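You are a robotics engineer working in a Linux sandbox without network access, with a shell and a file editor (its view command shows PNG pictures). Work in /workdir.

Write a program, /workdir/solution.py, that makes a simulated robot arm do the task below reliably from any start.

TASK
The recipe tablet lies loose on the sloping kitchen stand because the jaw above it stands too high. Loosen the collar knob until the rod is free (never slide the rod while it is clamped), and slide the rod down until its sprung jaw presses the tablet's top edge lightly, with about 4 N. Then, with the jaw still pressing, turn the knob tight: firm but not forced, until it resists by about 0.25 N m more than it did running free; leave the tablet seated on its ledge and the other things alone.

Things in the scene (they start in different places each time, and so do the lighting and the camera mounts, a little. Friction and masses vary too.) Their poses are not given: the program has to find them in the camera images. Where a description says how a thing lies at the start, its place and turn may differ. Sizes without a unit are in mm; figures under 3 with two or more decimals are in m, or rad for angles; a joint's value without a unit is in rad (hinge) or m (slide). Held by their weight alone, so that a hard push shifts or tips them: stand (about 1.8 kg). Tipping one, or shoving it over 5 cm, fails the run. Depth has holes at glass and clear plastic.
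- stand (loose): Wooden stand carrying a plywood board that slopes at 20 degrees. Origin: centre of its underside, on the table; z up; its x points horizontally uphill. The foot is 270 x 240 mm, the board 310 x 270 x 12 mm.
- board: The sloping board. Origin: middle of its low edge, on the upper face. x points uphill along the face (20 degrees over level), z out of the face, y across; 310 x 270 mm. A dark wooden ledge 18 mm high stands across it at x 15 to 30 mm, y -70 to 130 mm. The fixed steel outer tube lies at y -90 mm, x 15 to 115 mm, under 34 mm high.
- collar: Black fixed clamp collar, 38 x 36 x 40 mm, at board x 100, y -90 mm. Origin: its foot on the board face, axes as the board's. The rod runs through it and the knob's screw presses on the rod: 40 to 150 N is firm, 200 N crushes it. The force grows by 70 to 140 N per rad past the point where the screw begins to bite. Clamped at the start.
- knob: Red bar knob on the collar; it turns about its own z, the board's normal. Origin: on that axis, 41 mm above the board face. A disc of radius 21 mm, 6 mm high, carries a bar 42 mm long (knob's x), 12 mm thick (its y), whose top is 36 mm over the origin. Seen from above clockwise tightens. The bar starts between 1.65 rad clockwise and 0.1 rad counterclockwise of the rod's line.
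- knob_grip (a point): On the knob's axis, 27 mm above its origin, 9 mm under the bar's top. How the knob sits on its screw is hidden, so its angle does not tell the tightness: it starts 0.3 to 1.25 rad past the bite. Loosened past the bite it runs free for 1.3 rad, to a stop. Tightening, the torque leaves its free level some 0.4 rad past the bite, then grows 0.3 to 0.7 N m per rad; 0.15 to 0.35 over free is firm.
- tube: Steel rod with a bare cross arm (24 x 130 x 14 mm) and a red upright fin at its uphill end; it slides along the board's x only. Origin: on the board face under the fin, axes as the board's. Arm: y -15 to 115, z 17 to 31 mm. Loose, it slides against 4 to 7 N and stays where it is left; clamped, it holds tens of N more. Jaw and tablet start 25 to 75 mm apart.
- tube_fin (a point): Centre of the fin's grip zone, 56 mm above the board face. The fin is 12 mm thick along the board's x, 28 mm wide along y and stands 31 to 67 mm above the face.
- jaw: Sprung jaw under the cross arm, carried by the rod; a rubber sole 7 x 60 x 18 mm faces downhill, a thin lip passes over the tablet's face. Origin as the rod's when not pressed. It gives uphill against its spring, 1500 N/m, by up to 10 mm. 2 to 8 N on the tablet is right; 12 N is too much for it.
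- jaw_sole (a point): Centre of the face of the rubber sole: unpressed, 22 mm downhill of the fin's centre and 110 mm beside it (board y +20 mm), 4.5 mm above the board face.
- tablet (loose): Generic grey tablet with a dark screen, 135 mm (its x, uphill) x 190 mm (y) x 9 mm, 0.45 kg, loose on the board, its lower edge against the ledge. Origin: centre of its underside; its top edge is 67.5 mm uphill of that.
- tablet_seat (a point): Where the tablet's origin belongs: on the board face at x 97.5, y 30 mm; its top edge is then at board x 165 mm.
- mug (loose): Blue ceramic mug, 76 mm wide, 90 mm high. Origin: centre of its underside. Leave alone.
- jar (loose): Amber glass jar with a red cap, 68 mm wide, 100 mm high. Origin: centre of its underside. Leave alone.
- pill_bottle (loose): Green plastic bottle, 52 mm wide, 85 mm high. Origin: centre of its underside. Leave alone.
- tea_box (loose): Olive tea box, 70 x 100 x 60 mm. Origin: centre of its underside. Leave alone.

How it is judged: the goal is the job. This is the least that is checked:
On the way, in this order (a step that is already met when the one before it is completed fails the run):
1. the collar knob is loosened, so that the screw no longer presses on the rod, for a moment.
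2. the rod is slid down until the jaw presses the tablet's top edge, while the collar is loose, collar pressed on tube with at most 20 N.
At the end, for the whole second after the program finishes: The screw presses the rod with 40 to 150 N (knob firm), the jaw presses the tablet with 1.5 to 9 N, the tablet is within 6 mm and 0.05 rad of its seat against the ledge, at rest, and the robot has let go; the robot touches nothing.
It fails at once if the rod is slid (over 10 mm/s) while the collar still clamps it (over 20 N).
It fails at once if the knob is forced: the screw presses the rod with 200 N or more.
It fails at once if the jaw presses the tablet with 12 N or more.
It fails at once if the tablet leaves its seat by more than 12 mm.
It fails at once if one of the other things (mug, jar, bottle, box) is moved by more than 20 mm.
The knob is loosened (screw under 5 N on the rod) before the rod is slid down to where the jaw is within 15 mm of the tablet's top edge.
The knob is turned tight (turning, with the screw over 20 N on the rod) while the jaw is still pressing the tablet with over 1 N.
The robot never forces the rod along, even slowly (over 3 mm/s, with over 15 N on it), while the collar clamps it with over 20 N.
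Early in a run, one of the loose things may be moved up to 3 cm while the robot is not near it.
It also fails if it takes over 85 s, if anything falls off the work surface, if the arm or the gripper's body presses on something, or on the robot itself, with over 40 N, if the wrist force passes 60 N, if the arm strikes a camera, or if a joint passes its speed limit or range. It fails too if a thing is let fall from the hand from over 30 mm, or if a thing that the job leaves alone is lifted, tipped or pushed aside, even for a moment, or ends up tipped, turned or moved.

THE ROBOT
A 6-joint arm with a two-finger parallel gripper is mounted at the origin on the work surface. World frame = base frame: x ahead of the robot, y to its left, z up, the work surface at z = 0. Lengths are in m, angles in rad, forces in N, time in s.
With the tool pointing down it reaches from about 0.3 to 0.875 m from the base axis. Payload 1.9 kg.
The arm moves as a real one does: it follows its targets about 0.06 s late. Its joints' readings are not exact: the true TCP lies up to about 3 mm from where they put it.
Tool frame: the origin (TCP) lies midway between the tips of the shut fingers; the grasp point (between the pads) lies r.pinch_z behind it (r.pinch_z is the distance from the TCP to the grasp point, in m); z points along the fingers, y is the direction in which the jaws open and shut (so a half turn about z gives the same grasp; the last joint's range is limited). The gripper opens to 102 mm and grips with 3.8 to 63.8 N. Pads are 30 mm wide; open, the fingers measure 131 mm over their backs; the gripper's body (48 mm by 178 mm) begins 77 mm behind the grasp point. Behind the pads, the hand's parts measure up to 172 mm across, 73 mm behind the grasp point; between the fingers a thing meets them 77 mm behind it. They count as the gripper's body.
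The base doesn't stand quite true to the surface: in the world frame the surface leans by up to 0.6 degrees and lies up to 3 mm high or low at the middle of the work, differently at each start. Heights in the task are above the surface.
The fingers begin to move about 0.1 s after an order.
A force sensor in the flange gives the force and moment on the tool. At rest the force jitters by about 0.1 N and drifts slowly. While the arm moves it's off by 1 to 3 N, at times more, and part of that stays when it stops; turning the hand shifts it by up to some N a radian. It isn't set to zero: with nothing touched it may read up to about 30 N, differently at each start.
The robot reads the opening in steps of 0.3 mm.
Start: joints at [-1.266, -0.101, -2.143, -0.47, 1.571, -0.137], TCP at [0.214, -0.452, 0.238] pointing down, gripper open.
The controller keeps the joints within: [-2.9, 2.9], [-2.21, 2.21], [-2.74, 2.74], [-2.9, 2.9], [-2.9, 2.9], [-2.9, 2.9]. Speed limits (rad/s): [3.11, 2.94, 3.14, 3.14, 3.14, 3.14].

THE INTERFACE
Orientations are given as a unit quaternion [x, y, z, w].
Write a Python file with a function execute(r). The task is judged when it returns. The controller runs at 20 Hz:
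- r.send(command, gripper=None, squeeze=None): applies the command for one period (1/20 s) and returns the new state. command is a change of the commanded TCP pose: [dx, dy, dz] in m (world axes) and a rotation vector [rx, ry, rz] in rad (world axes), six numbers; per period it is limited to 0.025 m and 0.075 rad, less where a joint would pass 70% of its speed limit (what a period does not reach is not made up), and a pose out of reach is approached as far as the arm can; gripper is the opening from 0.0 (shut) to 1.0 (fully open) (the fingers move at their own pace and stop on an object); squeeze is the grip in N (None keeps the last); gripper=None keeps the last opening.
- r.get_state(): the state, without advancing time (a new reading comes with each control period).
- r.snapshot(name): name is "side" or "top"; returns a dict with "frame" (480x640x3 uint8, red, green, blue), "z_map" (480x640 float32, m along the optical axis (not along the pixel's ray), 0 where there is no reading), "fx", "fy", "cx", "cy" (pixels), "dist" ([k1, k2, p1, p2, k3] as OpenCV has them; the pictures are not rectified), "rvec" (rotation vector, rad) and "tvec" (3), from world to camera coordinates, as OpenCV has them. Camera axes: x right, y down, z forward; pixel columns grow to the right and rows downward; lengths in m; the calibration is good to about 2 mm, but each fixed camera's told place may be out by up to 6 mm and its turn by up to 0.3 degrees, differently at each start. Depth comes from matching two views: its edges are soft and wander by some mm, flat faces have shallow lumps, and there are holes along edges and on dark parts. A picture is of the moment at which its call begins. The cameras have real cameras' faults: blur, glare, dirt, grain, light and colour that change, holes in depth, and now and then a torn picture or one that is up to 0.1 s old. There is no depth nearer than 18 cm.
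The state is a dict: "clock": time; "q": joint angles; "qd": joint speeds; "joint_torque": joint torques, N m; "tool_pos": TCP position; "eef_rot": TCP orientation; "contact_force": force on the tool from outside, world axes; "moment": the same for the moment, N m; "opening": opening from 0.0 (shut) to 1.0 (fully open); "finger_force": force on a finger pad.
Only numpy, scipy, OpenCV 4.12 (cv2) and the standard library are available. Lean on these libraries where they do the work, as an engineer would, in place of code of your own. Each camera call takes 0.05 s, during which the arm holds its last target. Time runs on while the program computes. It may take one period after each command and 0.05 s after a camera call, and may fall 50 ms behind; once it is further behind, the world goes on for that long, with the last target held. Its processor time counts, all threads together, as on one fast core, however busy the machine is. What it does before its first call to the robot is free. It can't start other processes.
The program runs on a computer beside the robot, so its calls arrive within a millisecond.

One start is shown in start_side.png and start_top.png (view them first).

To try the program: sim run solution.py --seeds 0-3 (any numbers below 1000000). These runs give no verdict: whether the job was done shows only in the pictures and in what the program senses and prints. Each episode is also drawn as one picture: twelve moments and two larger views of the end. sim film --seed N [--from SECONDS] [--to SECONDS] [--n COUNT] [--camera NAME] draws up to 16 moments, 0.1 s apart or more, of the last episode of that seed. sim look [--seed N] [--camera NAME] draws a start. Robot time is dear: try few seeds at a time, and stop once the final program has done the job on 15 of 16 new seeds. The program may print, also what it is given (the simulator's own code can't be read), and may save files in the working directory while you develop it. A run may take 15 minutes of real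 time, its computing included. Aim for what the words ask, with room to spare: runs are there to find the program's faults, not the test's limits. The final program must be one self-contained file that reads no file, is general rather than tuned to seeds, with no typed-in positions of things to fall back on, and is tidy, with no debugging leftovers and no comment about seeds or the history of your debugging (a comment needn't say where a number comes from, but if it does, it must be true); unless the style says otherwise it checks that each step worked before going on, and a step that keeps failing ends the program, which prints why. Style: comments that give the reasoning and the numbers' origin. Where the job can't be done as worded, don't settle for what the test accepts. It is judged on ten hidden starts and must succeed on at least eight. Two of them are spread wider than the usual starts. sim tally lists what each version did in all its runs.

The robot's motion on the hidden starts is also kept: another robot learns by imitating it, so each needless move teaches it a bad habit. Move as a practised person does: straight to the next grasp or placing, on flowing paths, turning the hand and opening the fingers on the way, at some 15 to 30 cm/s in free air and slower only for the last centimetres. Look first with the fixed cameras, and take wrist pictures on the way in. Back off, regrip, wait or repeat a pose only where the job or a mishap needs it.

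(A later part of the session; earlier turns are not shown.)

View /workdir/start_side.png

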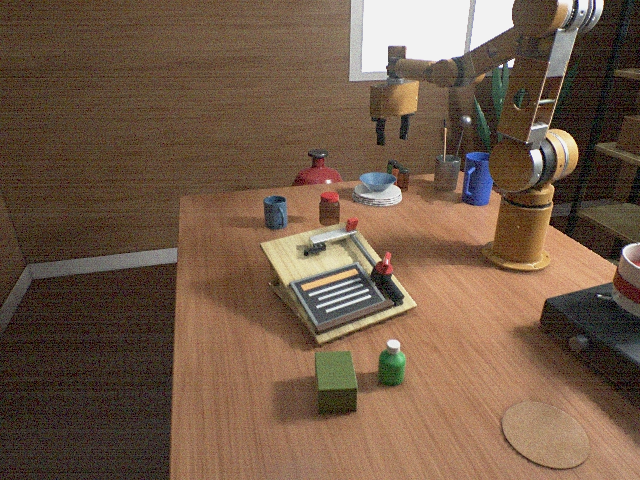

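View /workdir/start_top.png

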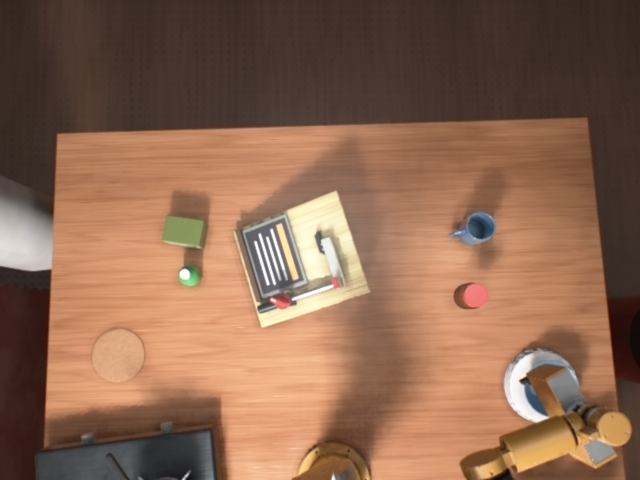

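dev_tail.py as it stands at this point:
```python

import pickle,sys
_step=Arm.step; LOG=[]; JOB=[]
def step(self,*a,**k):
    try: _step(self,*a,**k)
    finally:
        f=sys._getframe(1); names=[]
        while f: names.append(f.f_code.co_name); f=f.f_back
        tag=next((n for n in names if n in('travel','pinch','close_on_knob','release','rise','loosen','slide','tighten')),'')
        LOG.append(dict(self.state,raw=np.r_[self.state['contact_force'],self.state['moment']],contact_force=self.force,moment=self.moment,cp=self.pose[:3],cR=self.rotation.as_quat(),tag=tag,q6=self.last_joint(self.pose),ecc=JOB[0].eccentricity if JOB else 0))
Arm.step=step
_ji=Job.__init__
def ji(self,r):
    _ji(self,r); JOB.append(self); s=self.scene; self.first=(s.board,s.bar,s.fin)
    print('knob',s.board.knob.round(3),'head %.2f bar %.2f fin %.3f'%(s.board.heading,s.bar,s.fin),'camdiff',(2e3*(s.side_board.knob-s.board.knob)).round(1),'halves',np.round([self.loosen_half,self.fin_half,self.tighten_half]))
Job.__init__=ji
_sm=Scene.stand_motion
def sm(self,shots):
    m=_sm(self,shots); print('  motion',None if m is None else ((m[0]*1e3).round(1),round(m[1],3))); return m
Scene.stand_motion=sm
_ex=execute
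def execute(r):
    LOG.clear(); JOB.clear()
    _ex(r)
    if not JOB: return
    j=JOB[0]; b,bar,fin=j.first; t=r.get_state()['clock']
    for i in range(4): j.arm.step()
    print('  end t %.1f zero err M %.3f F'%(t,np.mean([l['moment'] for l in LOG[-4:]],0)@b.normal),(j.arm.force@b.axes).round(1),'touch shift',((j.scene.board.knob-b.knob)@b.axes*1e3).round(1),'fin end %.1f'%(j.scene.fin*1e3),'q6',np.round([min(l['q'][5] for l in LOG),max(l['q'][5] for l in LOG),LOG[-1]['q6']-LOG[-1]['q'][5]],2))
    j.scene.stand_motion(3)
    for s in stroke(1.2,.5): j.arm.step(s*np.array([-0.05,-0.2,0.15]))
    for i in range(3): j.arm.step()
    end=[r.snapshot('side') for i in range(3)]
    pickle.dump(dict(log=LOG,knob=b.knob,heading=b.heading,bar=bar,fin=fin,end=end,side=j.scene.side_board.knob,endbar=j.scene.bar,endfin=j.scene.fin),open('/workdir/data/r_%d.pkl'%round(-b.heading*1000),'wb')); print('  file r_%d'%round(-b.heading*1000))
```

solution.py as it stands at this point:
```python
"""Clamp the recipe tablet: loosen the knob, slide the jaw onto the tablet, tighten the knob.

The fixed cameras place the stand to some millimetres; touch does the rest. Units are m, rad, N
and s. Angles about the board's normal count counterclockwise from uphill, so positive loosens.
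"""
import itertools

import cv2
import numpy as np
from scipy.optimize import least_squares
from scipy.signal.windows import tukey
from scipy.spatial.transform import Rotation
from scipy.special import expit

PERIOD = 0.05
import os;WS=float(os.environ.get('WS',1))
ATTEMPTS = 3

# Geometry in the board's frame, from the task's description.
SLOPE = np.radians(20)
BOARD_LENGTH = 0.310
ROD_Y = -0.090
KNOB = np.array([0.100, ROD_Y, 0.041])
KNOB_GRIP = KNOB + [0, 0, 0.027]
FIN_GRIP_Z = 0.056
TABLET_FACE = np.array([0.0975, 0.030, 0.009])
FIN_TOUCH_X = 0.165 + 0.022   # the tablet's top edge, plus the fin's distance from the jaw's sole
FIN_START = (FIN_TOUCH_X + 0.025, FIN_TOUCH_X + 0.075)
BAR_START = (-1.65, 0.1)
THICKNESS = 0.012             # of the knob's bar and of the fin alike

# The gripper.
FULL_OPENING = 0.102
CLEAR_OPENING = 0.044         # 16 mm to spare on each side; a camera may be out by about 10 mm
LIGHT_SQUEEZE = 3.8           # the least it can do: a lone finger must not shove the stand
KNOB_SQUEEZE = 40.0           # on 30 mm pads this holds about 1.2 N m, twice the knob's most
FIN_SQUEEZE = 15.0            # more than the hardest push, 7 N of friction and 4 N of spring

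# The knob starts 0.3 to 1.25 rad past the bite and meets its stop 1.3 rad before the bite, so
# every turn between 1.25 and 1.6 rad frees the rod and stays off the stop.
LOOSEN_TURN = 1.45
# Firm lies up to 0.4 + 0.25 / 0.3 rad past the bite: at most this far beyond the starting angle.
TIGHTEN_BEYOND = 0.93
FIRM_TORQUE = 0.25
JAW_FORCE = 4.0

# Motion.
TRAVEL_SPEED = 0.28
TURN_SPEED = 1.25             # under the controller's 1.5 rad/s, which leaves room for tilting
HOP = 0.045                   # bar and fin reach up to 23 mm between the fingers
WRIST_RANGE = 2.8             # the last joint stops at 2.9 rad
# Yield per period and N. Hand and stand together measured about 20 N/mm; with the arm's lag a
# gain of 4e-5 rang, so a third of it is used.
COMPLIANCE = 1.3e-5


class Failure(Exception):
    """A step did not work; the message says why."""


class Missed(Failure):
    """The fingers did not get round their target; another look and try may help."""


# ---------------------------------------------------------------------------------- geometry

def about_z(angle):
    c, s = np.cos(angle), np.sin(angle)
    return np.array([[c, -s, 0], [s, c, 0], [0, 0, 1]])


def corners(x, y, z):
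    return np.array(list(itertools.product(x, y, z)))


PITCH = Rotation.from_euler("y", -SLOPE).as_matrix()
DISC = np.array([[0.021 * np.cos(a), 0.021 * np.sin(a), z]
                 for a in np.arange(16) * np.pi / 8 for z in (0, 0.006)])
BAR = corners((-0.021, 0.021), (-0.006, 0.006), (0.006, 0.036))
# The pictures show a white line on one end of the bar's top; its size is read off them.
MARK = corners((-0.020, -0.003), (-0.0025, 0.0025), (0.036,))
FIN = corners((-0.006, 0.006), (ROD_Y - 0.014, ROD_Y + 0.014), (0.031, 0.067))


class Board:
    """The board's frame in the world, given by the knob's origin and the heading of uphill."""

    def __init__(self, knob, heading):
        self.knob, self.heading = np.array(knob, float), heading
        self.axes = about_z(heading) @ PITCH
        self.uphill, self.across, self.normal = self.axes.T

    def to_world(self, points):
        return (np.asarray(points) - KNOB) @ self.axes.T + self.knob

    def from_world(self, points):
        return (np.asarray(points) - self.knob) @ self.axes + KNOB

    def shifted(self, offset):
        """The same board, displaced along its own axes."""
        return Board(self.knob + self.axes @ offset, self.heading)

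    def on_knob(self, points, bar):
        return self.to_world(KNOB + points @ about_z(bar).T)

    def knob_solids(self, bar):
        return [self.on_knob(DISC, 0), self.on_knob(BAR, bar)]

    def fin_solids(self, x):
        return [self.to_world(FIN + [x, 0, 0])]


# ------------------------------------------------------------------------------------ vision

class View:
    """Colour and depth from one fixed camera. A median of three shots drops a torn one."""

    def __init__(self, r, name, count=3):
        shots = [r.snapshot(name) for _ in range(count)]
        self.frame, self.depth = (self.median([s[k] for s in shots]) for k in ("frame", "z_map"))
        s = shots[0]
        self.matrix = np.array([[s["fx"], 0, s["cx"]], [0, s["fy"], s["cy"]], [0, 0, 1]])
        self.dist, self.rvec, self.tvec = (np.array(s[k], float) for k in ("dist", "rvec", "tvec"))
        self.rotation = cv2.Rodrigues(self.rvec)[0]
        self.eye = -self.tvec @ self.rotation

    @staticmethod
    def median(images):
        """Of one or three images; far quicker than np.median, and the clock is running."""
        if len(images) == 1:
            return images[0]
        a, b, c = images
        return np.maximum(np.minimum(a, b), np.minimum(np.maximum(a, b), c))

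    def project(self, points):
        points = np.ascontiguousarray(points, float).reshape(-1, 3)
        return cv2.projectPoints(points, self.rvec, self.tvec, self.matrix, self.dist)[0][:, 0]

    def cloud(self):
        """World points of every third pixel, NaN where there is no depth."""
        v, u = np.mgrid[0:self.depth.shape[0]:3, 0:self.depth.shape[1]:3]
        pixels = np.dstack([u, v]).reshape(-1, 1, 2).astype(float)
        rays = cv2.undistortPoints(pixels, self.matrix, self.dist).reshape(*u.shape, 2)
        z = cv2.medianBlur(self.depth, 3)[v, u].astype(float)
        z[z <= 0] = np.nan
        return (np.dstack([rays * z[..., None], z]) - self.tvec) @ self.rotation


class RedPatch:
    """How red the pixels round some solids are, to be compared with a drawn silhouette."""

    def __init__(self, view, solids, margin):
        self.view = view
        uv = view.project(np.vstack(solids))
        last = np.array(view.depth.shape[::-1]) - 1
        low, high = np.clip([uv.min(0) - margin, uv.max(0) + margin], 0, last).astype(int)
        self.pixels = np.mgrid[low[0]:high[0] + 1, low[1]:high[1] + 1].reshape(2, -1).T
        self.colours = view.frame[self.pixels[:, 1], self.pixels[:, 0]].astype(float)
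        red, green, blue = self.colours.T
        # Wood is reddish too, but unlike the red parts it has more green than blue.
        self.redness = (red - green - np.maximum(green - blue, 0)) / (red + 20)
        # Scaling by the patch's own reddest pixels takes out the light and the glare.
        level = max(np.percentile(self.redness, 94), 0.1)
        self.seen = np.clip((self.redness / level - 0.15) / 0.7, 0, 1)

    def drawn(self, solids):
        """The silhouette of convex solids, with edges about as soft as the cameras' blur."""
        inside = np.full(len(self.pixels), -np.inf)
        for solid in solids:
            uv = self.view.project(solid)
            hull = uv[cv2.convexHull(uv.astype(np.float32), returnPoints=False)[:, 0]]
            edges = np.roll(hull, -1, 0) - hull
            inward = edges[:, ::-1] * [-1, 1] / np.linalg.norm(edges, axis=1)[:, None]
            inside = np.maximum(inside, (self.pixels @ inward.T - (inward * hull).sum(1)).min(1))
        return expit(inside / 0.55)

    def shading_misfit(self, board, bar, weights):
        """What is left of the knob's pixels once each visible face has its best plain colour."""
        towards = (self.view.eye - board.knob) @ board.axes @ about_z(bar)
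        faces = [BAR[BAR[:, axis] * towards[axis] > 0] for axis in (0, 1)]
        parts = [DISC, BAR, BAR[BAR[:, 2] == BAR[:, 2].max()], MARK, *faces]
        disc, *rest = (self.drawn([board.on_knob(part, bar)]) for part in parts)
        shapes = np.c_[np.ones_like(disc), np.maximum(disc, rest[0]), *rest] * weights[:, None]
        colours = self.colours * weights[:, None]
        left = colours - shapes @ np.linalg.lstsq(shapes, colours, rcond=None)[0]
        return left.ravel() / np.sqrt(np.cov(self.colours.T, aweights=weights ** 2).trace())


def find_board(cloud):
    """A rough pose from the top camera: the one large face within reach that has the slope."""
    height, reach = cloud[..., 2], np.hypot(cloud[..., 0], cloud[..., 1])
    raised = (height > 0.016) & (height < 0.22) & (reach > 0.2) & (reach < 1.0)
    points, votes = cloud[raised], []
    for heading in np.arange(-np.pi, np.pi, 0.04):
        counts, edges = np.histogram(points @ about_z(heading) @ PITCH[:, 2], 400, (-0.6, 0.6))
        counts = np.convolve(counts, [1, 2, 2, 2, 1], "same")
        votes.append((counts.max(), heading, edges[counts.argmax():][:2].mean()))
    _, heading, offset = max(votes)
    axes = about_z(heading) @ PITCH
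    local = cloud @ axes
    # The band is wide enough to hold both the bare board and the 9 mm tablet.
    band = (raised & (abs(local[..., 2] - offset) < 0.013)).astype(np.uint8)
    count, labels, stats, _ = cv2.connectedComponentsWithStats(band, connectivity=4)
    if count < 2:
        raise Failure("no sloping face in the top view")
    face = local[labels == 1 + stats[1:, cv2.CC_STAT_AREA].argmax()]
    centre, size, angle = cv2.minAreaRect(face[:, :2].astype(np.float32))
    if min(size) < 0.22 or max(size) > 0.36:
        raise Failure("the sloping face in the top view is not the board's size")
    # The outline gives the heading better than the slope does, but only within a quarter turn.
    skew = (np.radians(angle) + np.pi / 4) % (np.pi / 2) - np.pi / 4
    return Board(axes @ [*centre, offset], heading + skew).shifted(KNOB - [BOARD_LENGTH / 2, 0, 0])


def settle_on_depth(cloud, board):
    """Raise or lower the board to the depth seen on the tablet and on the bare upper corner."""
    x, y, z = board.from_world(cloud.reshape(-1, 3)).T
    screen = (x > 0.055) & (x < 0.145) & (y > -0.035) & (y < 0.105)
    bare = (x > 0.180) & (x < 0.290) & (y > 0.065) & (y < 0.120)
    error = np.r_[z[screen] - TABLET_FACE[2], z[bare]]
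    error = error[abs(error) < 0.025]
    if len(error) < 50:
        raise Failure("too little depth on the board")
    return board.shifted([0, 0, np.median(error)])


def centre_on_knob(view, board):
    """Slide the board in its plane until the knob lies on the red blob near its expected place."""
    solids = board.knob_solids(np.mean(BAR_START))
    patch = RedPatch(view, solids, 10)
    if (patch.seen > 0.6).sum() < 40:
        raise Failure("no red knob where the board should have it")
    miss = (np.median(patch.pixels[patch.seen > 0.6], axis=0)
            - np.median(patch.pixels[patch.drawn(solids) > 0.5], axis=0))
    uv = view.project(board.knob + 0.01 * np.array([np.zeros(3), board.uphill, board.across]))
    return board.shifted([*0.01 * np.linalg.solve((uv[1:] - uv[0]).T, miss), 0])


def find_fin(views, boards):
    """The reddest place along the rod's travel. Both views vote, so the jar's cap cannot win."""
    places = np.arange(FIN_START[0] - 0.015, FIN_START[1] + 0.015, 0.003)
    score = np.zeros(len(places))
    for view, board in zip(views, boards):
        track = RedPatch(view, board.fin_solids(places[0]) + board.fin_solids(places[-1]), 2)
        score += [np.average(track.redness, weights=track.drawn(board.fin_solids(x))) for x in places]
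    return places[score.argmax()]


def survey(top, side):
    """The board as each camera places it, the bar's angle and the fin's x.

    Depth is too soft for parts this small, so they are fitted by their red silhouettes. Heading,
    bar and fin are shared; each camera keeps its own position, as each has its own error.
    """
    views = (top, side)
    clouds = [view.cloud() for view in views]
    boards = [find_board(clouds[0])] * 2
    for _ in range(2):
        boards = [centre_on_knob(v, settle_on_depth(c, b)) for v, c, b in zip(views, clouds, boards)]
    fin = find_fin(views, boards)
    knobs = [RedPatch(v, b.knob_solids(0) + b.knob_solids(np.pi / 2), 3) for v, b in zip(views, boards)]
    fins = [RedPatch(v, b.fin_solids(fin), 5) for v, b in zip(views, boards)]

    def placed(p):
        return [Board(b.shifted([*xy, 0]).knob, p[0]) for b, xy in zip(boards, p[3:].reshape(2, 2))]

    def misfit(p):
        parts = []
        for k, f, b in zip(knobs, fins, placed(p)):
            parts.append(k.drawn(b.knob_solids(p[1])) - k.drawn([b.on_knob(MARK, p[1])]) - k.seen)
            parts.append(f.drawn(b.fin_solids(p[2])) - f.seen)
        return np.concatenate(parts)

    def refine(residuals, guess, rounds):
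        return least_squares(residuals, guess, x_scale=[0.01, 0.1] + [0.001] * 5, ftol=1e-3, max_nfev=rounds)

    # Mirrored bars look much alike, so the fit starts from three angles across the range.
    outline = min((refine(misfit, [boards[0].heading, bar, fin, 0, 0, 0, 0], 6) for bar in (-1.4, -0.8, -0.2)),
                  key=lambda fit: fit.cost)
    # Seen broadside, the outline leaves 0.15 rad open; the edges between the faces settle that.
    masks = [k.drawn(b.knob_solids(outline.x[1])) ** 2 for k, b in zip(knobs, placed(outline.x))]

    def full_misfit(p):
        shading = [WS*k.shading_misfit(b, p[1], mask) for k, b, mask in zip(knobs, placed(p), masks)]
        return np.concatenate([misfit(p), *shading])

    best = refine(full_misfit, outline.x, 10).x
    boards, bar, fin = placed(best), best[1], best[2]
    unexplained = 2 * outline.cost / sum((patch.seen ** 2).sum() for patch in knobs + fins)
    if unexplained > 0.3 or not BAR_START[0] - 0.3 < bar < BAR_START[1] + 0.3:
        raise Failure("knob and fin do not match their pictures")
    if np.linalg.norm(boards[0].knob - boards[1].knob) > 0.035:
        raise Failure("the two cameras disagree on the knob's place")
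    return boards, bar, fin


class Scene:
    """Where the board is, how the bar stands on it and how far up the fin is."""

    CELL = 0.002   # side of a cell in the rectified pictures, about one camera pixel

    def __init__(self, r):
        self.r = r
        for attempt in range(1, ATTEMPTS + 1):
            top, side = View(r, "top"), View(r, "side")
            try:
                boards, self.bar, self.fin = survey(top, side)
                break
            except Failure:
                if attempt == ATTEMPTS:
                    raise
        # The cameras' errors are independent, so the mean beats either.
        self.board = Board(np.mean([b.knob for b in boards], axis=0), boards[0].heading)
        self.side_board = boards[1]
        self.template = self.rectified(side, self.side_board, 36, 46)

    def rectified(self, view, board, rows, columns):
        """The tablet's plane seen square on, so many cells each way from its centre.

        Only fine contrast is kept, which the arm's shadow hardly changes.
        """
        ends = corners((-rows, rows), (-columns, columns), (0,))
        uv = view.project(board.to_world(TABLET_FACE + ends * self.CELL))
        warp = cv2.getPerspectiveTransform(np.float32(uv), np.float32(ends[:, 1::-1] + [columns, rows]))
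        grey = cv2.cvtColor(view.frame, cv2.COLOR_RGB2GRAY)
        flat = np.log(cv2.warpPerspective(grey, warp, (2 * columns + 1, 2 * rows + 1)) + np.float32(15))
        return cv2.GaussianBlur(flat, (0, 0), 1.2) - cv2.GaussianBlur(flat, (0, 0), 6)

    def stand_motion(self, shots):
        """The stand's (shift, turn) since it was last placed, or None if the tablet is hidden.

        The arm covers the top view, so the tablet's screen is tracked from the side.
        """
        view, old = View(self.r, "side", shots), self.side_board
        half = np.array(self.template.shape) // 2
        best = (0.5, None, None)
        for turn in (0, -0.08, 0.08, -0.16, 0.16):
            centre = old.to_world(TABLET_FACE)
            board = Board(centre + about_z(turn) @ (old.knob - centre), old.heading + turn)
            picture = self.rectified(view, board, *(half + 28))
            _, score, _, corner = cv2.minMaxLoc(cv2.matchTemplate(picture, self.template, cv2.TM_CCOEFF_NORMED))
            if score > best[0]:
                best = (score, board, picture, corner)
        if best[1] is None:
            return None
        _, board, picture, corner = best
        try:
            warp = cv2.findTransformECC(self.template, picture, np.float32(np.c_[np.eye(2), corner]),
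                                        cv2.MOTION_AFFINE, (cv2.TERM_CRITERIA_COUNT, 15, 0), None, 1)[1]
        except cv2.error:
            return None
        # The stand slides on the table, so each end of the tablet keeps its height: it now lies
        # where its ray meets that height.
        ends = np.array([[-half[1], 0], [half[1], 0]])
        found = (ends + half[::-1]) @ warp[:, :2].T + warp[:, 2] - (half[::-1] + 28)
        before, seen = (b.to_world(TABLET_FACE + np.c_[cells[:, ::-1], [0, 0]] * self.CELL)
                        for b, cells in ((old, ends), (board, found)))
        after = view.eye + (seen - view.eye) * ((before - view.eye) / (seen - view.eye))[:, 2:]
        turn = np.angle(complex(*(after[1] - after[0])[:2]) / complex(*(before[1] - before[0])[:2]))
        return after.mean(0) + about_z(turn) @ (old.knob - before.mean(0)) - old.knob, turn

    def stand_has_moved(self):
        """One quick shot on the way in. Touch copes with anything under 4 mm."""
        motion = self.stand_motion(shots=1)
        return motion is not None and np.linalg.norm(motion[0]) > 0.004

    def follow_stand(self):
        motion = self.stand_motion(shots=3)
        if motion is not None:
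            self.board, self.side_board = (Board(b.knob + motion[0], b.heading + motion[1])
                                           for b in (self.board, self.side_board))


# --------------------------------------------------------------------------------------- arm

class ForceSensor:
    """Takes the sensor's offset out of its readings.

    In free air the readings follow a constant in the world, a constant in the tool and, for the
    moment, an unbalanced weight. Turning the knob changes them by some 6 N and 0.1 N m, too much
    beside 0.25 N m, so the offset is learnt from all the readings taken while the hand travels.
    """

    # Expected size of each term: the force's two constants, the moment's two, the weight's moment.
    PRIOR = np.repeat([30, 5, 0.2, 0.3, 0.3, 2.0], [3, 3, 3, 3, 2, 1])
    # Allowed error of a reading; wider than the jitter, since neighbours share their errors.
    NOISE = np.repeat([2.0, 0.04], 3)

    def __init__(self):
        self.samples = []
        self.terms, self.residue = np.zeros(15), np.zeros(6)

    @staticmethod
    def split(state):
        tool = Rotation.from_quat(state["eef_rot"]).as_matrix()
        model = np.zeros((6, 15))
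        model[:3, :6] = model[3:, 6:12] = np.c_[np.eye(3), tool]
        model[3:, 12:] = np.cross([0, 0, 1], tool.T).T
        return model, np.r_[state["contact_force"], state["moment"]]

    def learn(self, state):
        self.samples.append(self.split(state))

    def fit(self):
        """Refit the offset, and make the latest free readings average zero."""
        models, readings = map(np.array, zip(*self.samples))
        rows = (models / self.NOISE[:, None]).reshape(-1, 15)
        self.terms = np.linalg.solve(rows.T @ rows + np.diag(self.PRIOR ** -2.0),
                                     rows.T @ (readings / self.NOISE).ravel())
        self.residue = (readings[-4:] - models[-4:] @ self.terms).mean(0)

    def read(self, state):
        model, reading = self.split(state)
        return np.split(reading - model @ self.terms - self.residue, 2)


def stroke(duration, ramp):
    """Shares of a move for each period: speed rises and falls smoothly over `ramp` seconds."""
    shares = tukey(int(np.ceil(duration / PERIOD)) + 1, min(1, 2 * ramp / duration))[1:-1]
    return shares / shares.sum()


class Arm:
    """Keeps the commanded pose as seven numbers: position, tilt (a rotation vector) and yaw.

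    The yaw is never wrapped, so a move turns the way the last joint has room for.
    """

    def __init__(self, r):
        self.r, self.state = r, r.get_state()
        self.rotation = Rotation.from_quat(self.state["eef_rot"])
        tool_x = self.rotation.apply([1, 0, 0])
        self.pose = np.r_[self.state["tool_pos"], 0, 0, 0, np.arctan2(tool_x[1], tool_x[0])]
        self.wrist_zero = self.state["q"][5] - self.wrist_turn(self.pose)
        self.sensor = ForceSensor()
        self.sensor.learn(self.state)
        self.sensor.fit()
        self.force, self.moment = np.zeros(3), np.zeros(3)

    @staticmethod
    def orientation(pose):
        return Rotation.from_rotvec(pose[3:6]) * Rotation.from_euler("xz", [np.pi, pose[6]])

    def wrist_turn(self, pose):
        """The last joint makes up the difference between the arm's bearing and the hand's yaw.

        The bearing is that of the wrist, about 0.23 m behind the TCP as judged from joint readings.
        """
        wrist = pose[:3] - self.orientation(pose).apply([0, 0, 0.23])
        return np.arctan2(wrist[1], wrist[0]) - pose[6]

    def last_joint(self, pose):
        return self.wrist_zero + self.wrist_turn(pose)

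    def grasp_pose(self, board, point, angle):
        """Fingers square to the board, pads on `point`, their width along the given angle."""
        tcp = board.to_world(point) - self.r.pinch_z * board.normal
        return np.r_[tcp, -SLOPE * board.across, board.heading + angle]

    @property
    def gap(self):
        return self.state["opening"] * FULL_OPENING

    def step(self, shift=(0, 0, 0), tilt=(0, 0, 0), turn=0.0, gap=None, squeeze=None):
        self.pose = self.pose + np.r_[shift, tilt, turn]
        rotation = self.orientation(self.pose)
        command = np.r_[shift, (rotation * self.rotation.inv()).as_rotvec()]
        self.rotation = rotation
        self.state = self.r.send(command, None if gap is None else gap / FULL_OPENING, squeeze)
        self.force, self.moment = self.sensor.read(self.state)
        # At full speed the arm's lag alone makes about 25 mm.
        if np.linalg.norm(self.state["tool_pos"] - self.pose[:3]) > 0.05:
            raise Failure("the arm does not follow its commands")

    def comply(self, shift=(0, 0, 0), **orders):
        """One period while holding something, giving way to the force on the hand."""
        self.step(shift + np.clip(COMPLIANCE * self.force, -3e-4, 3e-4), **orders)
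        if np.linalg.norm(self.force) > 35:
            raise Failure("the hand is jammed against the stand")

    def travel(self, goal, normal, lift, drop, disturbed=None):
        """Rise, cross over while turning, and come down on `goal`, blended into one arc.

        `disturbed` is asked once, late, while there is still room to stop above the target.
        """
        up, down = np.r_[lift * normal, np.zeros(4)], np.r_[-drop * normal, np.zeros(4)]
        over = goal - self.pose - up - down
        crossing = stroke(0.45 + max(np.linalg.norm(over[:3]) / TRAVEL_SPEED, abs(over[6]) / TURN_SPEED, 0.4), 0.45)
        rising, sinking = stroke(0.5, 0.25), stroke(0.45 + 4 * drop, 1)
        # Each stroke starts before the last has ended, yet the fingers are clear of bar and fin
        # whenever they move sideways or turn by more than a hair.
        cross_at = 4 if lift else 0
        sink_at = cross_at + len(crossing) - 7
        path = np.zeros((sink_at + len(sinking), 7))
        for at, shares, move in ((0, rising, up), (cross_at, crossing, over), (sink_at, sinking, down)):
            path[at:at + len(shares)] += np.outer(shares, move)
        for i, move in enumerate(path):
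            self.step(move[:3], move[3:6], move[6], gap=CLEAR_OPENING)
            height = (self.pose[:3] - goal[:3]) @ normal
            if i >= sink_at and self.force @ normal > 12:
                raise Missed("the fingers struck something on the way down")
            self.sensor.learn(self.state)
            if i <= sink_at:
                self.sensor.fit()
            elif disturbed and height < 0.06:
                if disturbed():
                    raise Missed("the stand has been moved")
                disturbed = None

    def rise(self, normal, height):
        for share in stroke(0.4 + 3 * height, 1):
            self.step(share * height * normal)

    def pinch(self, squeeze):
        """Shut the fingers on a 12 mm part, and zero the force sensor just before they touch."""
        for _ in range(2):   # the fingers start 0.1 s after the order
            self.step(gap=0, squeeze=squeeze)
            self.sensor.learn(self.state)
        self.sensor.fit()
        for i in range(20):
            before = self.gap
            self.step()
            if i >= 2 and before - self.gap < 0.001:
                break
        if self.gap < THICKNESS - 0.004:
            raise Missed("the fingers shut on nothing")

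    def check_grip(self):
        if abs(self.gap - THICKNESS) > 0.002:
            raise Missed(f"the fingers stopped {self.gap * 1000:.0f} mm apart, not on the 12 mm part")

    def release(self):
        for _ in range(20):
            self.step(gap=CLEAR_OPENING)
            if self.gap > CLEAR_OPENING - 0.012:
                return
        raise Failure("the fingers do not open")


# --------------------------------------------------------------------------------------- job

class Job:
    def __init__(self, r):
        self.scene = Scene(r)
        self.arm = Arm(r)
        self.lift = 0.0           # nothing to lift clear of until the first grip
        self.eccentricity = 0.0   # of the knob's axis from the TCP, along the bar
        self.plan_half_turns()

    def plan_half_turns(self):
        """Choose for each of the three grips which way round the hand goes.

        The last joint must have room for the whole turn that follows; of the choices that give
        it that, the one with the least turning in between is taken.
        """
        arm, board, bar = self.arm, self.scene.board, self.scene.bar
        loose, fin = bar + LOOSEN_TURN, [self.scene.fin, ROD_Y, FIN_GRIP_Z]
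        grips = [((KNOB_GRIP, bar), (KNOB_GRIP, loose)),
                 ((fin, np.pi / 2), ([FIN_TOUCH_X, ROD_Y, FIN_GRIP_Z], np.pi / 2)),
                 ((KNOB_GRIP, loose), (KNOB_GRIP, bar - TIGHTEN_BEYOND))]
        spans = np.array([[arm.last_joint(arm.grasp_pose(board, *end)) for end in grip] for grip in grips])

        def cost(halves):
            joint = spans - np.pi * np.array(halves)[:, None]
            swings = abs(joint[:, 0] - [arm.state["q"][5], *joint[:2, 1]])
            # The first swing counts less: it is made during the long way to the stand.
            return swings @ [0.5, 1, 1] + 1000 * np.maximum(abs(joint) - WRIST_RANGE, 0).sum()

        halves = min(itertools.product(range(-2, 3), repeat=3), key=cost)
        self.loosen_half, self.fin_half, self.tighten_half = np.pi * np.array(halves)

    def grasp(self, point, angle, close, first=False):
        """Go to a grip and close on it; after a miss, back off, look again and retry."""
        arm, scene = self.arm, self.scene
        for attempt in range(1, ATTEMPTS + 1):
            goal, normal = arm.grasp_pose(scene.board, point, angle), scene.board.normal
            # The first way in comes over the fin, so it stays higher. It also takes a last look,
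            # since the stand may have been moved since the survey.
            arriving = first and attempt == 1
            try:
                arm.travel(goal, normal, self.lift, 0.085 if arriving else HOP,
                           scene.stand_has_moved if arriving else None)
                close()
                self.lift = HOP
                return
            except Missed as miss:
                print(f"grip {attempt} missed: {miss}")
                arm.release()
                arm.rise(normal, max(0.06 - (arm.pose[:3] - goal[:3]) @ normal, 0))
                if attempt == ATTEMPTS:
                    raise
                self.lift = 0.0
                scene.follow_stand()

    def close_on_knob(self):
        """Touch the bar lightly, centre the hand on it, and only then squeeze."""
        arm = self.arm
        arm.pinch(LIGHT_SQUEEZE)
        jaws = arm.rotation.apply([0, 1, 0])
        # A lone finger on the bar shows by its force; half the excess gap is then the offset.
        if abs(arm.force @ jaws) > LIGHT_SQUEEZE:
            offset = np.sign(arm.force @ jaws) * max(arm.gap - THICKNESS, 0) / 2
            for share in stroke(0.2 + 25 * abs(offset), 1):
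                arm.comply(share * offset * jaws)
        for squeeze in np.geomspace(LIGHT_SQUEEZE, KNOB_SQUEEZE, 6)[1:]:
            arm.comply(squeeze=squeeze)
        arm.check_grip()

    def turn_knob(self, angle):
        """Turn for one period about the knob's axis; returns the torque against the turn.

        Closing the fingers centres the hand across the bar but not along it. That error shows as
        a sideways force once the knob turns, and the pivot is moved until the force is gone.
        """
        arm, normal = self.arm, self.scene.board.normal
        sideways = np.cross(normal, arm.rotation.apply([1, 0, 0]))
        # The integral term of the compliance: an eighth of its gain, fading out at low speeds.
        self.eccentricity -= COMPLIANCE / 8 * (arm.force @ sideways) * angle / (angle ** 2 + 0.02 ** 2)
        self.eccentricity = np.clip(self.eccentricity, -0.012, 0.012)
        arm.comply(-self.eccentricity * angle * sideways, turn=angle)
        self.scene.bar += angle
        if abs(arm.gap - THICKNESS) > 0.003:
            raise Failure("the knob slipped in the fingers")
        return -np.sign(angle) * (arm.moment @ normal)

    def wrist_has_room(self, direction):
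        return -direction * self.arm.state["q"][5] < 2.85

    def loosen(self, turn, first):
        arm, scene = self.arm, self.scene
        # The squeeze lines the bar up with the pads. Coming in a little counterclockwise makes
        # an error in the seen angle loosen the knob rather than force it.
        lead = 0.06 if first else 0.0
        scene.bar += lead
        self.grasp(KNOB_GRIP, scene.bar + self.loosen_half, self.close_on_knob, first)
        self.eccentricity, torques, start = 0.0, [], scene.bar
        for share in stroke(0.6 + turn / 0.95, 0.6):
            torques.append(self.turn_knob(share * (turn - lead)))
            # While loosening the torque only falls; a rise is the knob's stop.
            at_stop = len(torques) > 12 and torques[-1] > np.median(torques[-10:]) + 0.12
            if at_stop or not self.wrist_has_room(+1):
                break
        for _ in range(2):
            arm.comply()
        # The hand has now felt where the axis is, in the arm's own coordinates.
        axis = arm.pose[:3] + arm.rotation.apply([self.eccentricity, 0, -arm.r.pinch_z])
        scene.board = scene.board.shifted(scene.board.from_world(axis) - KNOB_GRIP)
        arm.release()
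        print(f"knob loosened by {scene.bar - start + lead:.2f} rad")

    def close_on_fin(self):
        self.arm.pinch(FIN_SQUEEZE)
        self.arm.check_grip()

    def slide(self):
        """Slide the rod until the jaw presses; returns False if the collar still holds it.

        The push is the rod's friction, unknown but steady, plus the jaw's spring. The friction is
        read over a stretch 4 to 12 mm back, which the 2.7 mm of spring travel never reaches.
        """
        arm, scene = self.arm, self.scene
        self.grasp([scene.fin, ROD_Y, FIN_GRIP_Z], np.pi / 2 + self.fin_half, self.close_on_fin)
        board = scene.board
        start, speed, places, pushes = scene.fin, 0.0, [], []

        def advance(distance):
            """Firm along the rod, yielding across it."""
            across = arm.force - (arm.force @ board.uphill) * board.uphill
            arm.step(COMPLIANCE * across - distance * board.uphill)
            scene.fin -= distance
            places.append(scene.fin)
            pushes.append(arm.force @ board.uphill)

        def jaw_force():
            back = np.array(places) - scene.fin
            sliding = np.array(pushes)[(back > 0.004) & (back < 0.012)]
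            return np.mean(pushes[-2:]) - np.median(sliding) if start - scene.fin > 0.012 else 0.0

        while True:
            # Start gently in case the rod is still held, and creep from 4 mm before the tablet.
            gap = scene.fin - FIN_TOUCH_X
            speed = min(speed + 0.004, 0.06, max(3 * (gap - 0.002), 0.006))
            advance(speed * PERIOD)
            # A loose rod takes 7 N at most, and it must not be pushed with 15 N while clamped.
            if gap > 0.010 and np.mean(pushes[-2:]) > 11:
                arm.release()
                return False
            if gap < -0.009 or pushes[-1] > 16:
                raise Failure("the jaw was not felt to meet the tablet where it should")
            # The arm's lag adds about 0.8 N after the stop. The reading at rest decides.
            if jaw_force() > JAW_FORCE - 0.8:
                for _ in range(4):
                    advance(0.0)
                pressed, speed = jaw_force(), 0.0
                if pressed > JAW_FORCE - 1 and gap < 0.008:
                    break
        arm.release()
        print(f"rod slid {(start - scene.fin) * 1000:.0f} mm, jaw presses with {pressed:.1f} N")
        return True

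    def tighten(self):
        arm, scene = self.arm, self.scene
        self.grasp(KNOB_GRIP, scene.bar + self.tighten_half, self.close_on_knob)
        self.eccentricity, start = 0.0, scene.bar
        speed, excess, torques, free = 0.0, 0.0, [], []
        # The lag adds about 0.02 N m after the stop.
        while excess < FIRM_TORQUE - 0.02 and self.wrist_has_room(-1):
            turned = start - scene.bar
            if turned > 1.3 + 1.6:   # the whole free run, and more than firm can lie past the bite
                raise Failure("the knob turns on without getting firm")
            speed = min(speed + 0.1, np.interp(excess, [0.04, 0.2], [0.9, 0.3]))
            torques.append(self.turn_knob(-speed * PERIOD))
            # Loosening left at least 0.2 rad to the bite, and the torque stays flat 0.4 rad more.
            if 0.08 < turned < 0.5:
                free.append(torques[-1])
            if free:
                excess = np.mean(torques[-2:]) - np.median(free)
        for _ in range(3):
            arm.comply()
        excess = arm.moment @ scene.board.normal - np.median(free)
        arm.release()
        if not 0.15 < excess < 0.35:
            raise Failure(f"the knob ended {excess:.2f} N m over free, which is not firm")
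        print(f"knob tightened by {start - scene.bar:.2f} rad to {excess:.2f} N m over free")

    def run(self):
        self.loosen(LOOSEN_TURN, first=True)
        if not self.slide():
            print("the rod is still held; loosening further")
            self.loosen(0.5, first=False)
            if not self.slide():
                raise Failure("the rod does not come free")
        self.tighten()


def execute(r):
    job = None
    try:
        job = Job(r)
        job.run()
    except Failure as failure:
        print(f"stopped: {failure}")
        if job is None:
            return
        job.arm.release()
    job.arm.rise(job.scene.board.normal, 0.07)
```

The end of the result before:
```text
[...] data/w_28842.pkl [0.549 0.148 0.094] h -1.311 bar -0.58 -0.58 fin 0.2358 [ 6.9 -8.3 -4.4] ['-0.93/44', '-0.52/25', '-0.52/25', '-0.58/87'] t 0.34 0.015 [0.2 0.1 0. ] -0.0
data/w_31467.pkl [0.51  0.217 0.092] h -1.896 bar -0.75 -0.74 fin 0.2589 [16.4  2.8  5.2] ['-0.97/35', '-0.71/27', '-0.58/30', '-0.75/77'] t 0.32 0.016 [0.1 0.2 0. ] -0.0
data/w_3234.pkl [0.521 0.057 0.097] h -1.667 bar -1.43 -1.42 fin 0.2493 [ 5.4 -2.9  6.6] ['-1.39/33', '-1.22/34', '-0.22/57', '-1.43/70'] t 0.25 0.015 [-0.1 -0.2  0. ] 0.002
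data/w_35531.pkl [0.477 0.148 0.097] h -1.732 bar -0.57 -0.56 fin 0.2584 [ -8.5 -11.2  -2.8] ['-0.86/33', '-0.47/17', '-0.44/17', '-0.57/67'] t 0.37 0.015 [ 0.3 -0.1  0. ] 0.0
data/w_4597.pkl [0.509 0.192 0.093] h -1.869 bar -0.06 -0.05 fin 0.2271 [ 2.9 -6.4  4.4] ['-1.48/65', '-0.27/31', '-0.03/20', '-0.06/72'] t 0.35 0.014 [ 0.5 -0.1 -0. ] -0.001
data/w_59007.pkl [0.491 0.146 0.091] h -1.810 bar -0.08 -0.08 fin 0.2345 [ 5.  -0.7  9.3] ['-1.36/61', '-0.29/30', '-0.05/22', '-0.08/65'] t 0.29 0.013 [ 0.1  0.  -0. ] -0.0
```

```bash
cd /workdir; python3 - <<'E'
s=open('solution.py').read()
def rep(a,b):
    global s
    assert s.count(a)==1,a
    s=s.replace(a,b)
def between(a,b,new):
    global s
    i=s.index(a); j=s.index(b,i); s=s[:i]+new+s[j:]
rep("import os;WS=float(os.environ.get('WS',1))\n","")
rep("WS*k.shading","0.5 * k.shading")
rep("0, 0, 0, 0], 6) for bar in (-1.4, -0.8, -0.2)),\n                  key","0, 0, 0, 0], 8)\n                   for bar in (-1.35, -0.75, -0.15)), key")
between("THICKNESS = ","# Motion.",'''THICKNESS = 0.012             # of the knob's bar and of the fin alike
FIN_WIDTH = 0.028

# The gripper.
FULL_OPENING = 0.102
CLEARANCE = 0.016             # of each open finger; a camera may be out by about 10 mm
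LIGHT_SQUEEZE = 3.8           # the least it can do: a lone finger must not shove the stand
KNOB_SQUEEZE = 40.0           # on 30 mm pads this holds about 1.2 N m, well over the knob's torque
FIN_SQUEEZE = 25.0            # so that friction alone carries the push, at most 7 + 4 N

# The knob starts 0.3 to 1.25 rad past the bite and meets its stop 1.3 rad before the bite, so
# every turn between 1.25 and 1.6 rad frees the rod and stays off the stop.
LOOSEN_TURN = 1.45
FIRM_TORQUE = 0.25
# Measured against the stop, the torque leaves its free level right at the bite, and 0.25 N m can
# come only 0.5 rad later. At the softest, 70 N/rad, the screw needs 0.57 rad for its 40 N. So the
# knob goes on to FIRM_TURN past the bite, as long as the torque stays well inside the firm range.
FIRM_TURN = 0.6
MOST_TORQUE = 0.31
# 0.25 N m lies at most 0.25 / 0.3 rad past the bite, and so this far beyond the starting angle.
TIGHTEN_BEYOND = 0.55
JAW_FORCE = 4.0

''')
rep("(ROD_Y - 0.014, ROD_Y + 0.014)","(ROD_Y - FIN_WIDTH / 2, ROD_Y + FIN_WIDTH / 2)")
rep('''        self.force, self.moment = np.zeros(3), np.zeros(3)
''','''        self.force, self.moment = np.zeros(3), np.zeros(3)
        self.width = THICKNESS   # of the part held or about to be
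''')
rep("gap=CLEAR_OPENING)\n            height","gap=self.width + 2 * CLEARANCE, squeeze=LIGHT_SQUEEZE)\n            height")
between("    def pinch(","# ------------------------------------------------------------------------------------ job".replace("-"*84,"-"*87),'''    def grip(self, squeeze):
        """Touch the part lightly, centre the hand on it, and only then squeeze."""
        for _ in range(2):   # the fingers start 0.1 s after the order: time to zero the sensor
            self.step(gap=0)
            self.sensor.learn(self.state)
        self.sensor.fit()
        for i in range(20):
            before = self.gap
            self.step()
            if i >= 2 and before - self.gap < 0.001:
                break
        if self.gap < self.width - 0.004:
            raise Missed("the fingers shut on nothing")
        # A lone finger on the part shows by its force; half the excess gap is then the offset.
        jaws = self.rotation.apply([0, 1, 0])
        if abs(self.force @ jaws) > LIGHT_SQUEEZE:
            offset = np.sign(self.force @ jaws) * max(self.gap - self.width, 0) / 2
            for share in stroke(0.2 + 25 * abs(offset), 1):
                self.comply(share * offset * jaws)
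        for force in np.geomspace(LIGHT_SQUEEZE, squeeze, 5)[1:]:
            self.comply(squeeze=force)
        if not self.holding:
            raise Missed(f"the fingers stopped {self.gap * 1000:.0f} mm apart, not on the part")

    @property
    def holding(self):
        return abs(self.gap - self.width) < 0.003

    def release(self):
        for _ in range(20):
            self.step(gap=self.width + 2 * CLEARANCE)
            if self.gap > self.width + CLEARANCE:
                return
        raise Failure("the fingers do not open")


''')
between("        self.plan_half_turns()","    def turn_knob",'''        self.plan_grips()

    def plan_grips(self):
        """Choose which way round the hand takes the knob, the fin and the knob again.

        The bar can be held every half turn and the fin every quarter turn. The last joint must
        have room for the turn that follows; within that, the hand turns as little as it can.
        """
        arm, board, bar = self.arm, self.scene.board, self.scene.bar
        loose = bar + LOOSEN_TURN
        grips = [((KNOB_GRIP, bar), (KNOB_GRIP, loose)),
                 (([self.scene.fin, ROD_Y, FIN_GRIP_Z], 0), ([FIN_TOUCH_X, ROD_Y, FIN_GRIP_Z], 0)),
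                 ((KNOB_GRIP, loose), (KNOB_GRIP, bar - TIGHTEN_BEYOND))]
        spans = np.array([[arm.last_joint(arm.grasp_pose(board, *end)) for end in grip] for grip in grips])

        def cost(quarters):
            joint = spans - np.pi / 2 * np.array(quarters)[:, None]
            swings = abs(joint[:, 0] - [arm.state["q"][5], *joint[:2, 1]])
            # The first swing counts less: it is made during the long way to the stand.
            return swings @ [0.5, 1, 1] + 1000 * np.maximum(abs(joint) - WRIST_RANGE, 0).sum()

        quarters = min(itertools.product(range(-4, 5, 2), range(-4, 5), range(-4, 5, 2)), key=cost)
        self.loosen_half, self.fin_angle, self.tighten_half = np.pi / 2 * np.array(quarters)
        self.fin_width = THICKNESS if quarters[1] % 2 else FIN_WIDTH

    def grasp(self, point, angle, width, squeeze, first=False):
        """Go to a part and grip it; after a miss, back off, look again and retry."""
        arm, scene = self.arm, self.scene
        arm.width = width
        for attempt in range(1, ATTEMPTS + 1):
            goal, normal = arm.grasp_pose(scene.board, point, angle), scene.board.normal
            # The first way in comes over the fin, so it stays higher. It also takes a last look,
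            # since the stand may have been moved since the survey.
            arriving = first and attempt == 1
            try:
                arm.travel(goal, normal, self.lift, 0.085 if arriving else HOP,
                           scene.stand_has_moved if arriving else None)
                arm.grip(squeeze)
                self.lift = HOP
                return
            except Missed as miss:
                print(f"try {attempt} at a grip broken off: {miss}")
                arm.release()
                arm.rise(normal, max(0.06 - (arm.pose[:3] - goal[:3]) @ normal, 0))
                if attempt == ATTEMPTS:
                    raise
                self.lift = 0.0
                scene.follow_stand()

''')
rep("        if abs(arm.gap - THICKNESS) > 0.003:\n","        if not arm.holding:\n")
rep("self.loosen_half, self.close_on_knob, first)","self.loosen_half, THICKNESS, KNOB_SQUEEZE, first)")
between("    def close_on_fin","    def slide","")
rep("np.pi / 2 + self.fin_half, self.close_on_fin)","self.fin_angle, self.fin_width, FIN_SQUEEZE)")
rep("if gap < -0.009 or pushes[-1] > 16:","if gap < -0.009 or jaw_force() > 7.5 or pushes[-1] > 16:")
rep("and gap < 0.008:","and gap < 0.010:")
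between("    def tighten(","    def run(",'''    def tighten(self):
        arm, scene = self.arm, self.scene
        self.grasp(KNOB_GRIP, scene.bar + self.tighten_half, THICKNESS, KNOB_SQUEEZE)
        self.eccentricity, start, joint_start = 0.0, scene.bar, arm.state["q"][5]
        speed, turns, torques, law = 0.0, [], [], None
        goal = 1.3 + 1.3   # until the bite is felt: the whole free run, and more than firm can take
        while start - scene.bar < goal and self.wrist_has_room(-1):
            speed = min(speed + 0.1, np.clip(4 * (goal - start + scene.bar), 0.2, 0.9))
            torque = self.turn_knob(-speed * PERIOD)
            # The joint's reading, unlike the command, is in step with the torque. The first
            # 0.03 rad only take up the wind-up in the pads.
            turned = arm.state["q"][5] - joint_start
            if turned > 0.03:
                turns.append(turned)
                torques.append(torque)
            if len(torques) > 5 and (law or torque > min(torques) + 0.13):
                law = free, bite, rate = fit_torque_law(np.array(turns), np.array(torques))
                goal = bite + np.clip(FIRM_TURN, FIRM_TORQUE / rate, MOST_TORQUE / rate)
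                if torque - free > MOST_TORQUE + 0.02:
                    break
        if law is None:
            raise Failure("the knob turns on without getting firm")
        for _ in range(3):
            torque = -self.turn_knob(0.0)
        excess = arm.moment @ scene.board.normal - free
        arm.release()
        if not 0.15 < excess < 0.35:
            raise Failure(f"the knob ended {excess:.2f} N m over free, which is not firm")
        print(f"knob tightened {start - scene.bar - bite:.2f} rad past the bite, {excess:.2f} N m over free")

''')
rep("            torque = -self.turn_knob(0.0)\n","            arm.comply()\n")
rep("class Job:\n",'''def fit_torque_law(turns, torques):
    """(free level, bite, rate) of a torque that is flat and then rises in a straight line.

    Only the last radian counts, so that drift during a long free run does not.
    """
    recent = turns > turns[-1] - 1.0
    turns, torques = turns[recent], torques[recent]
    guess = [torques.min(), turns[-1] - (torques[-1] - torques.min()) / 0.5, 0.5]
    fit = least_squares(lambda p: p[0] + p[2] * np.maximum(turns - p[1], 0) - torques, guess,
                        bounds=([-np.inf, -np.inf, 0.2], [np.inf, np.inf, 1.0]), max_nfev=15)
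    return tuple(fit.x)


class Job:
''')
open('solution.py','w').write(s)
d=open('dev_tail.py').read()
d=d.replace("'pinch','close_on_knob'","'grip'").replace("np.round([self.loosen_half,self.fin_half,self.tighten_half])","np.round(np.array([self.loosen_half,self.fin_angle,self.tighten_half])/1.571)")
d=d.replace("    j.scene.stand_motion(3)\n","""    j.scene.stand_motion(3)
    P=[l['contact_force']@b.uphill for l in LOG if l['tag']=='slide']; print('  friction %.1f final push %.1f'%(np.median(P),P[-1]),'travel maxF %.1f'%max(np.linalg.norm(l['contact_force']) for l in LOG if l['tag'] in('travel','rise')),'tighten turn %.2f'%(bar+1.45-j.scene.bar))
""")
d=d[:d.index("    for s in stroke(1.2")]+"    end=None\n"+d[d.index("    pickle.dump"):]
open('dev_tail.py','w').write(d)
E
cat solution.py dev_tail.py > dev.py; sim run dev.py --seeds 1-6 | grep -v -e drawn -e printed
```

```text
seed 1: ran (17.68 s, 0.23 s of it while the program computed)
  peaks (forces smoothed over 0.04 s; joint_speed as a share of its limit): {'wrist_N': 12.44, 'joint_speed': 0.31}
    knob [0.46  0.035 0.095] head -1.26 bar -0.99 fin 0.240 camdiff [  3.3 -10.1  -1.3] halves [2. 2. 2.]
      motion (array([ 0., -0.,  0.]), np.float64(0.0))
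    knob loosened by 1.45 rad
    rod slid 56 mm, jaw presses with 4.0 N
    knob tightened 0.61 rad past the bite, 0.27 N m over free
      end t 16.0 zero err M -0.003 F [-0.5 -0.5  0.3] touch shift [3.9 2.2 2.4] fin end 184.2 q6 [-2.24 -0.14  0.02]
      motion (array([-0.1,  0.1,  0. ]), np.float64(-0.001))
      friction 5.5 final push 9.2 travel maxF 3.5 tighten turn 0.87
      file r_1262
seed 2: ran (18.92 s, 0.28 s of it while the program computed)
  peaks (forces smoothed over 0.04 s; joint_speed as a share of its limit): {'wrist_N': 13.73, 'joint_speed': 0.34}
    knob [0.552 0.047 0.094] head -1.86 bar -0.53 fin 0.225 camdiff [ 0.4  1.8 -7.5] halves [2. 2. 2.]
      motion (array([ 0.2,  0. , -0. ]), np.float64(-0.001))
    knob loosened by 1.45 rad
    rod slid 42 mm, jaw presses with 3.6 N
    knob tightened 0.61 rad past the bite, 0.28 N m over free
      end t 17.3 zero err M 0.019 F [-0.2  0.7 -0.6] touch shift [ 2.4 -2.1  1.1] fin end 183.3 q6 [-2.08 -0.14 -0.05]
      motion (array([-0.4,  0. , -0. ]), np.float64(-0.004))
      friction 5.3 final push 8.5 travel maxF 3.7 tighten turn 1.49
      file r_1862
seed 3: ran (18.04 s, 0.24 s of it while the program computed)
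  peaks (forces smoothed over 0.04 s; joint_speed as a share of its limit): {'wrist_N': 9.08, 'joint_speed': 0.29}
    knob [0.499 0.081 0.093] head -1.52 bar -1.19 fin 0.249 camdiff [ 0.4  5.6 -0.4] halves [2. 2. 2.]
      motion (array([ 0.2,  0.1, -0. ]), np.float64(-0.001))
    knob loosened by 1.45 rad
    rod slid 65 mm, jaw presses with 3.7 N
    knob tightened 0.61 rad past the bite, 0.29 N m over free
      end t 16.4 zero err M 0.003 F [-0.5  0.1  0.2] touch shift [-3.  -0.3 -0.2] fin end 184.6 q6 [-1.72 -0.14 -0.02]
      motion (array([0.1, 1. , 0. ]), np.float64(-0.009))
      friction 5.4 final push 8.6 travel maxF 3.9 tighten turn 0.94
      file r_1517
seed 4: ran (19.76 s, 0.31 s of it while the program computed)
  peaks (forces smoothed over 0.04 s; joint_speed as a share of its limit): {'wrist_N': 14.98, 'joint_speed': 0.33}
    knob [0.471 0.099 0.091] head -1.86 bar -0.38 fin 0.256 camdiff [ 2.6 -6.   3. ] halves [2. 2. 2.]
      motion (array([-0.1, -0.2,  0. ]), np.float64(0.0))
    knob loosened by 1.45 rad
    rod slid 72 mm, jaw presses with 4.1 N
    knob tightened 0.60 rad past the bite, 0.30 N m over free
      end t 18.1 zero err M 0.034 F [-0.1  0.  -0.8] touch shift [0.3 2.1 0.8] fin end 184.4 q6 [-2.11 -0.14 -0.04]
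      motion (array([-0.1, -0.3,  0. ]), np.float64(0.002))
      friction 5.3 final push 8.9 travel maxF 3.9 tighten turn 1.36
      file r_1862
seed 5: ran (19.57 s, 0.28 s of it while the program computed)
  peaks (forces smoothed over 0.04 s; joint_speed as a share of its limit): {'wrist_N': 10.45, 'joint_speed': 0.35}
    knob [0.536 0.171 0.091] head -1.71 bar -0.24 fin 0.214 camdiff [ 3.  -0.3  6.6] halves [2. 2. 2.]
      motion (array([ 0.2,  0.1, -0. ]), np.float64(-0.001))
    knob loosened by 1.45 rad
    rod slid 30 mm, jaw presses with 3.7 N
    knob tightened 0.58 rad past the bite, 0.31 N m over free
      end t 17.9 zero err M -0.126 F [-0.2 -0.   0.2] touch shift [ 2.6 -0.3  0.4] fin end 183.8 q6 [-2.29 -0.14 -0.06]
      motion (array([ 0.5,  0.4, -0. ]), np.float64(-0.003))
      friction 5.2 final push 8.7 travel maxF 4.0 tighten turn 1.72
      file r_1712
seed 6: ran (18.3 s, 0.25 s of it while the program computed)
  peaks (forces smoothed over 0.04 s; joint_speed as a share of its limit): {'wrist_N': 9.55, 'joint_speed': 0.29}
    knob [0.44  0.148 0.097] head -1.66 bar -1.47 fin 0.247 camdiff [-1.2  7.7  1.4] halves [2. 2. 2.]
      motion (array([-0.3, -0.1,  0. ]), np.float64(-0.0))
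    knob loosened by 1.45 rad
    rod slid 62 mm, jaw presses with 3.8 N
    knob tightened 0.61 rad past the bite, 0.31 N m over free
      end t 16.6 zero err M -0.051 F [0.  0.4 1. ] touch shift [1.1 2.1 0.2] fin end 184.6 q6 [-1.41  0.35 -0.04]
      motion (array([-0.5, -0.3,  0. ]), np.float64(0.0))
      friction 5.6 final push 9.3 travel maxF 3.7 tighten turn 1.03
      file r_1665
6 run
```

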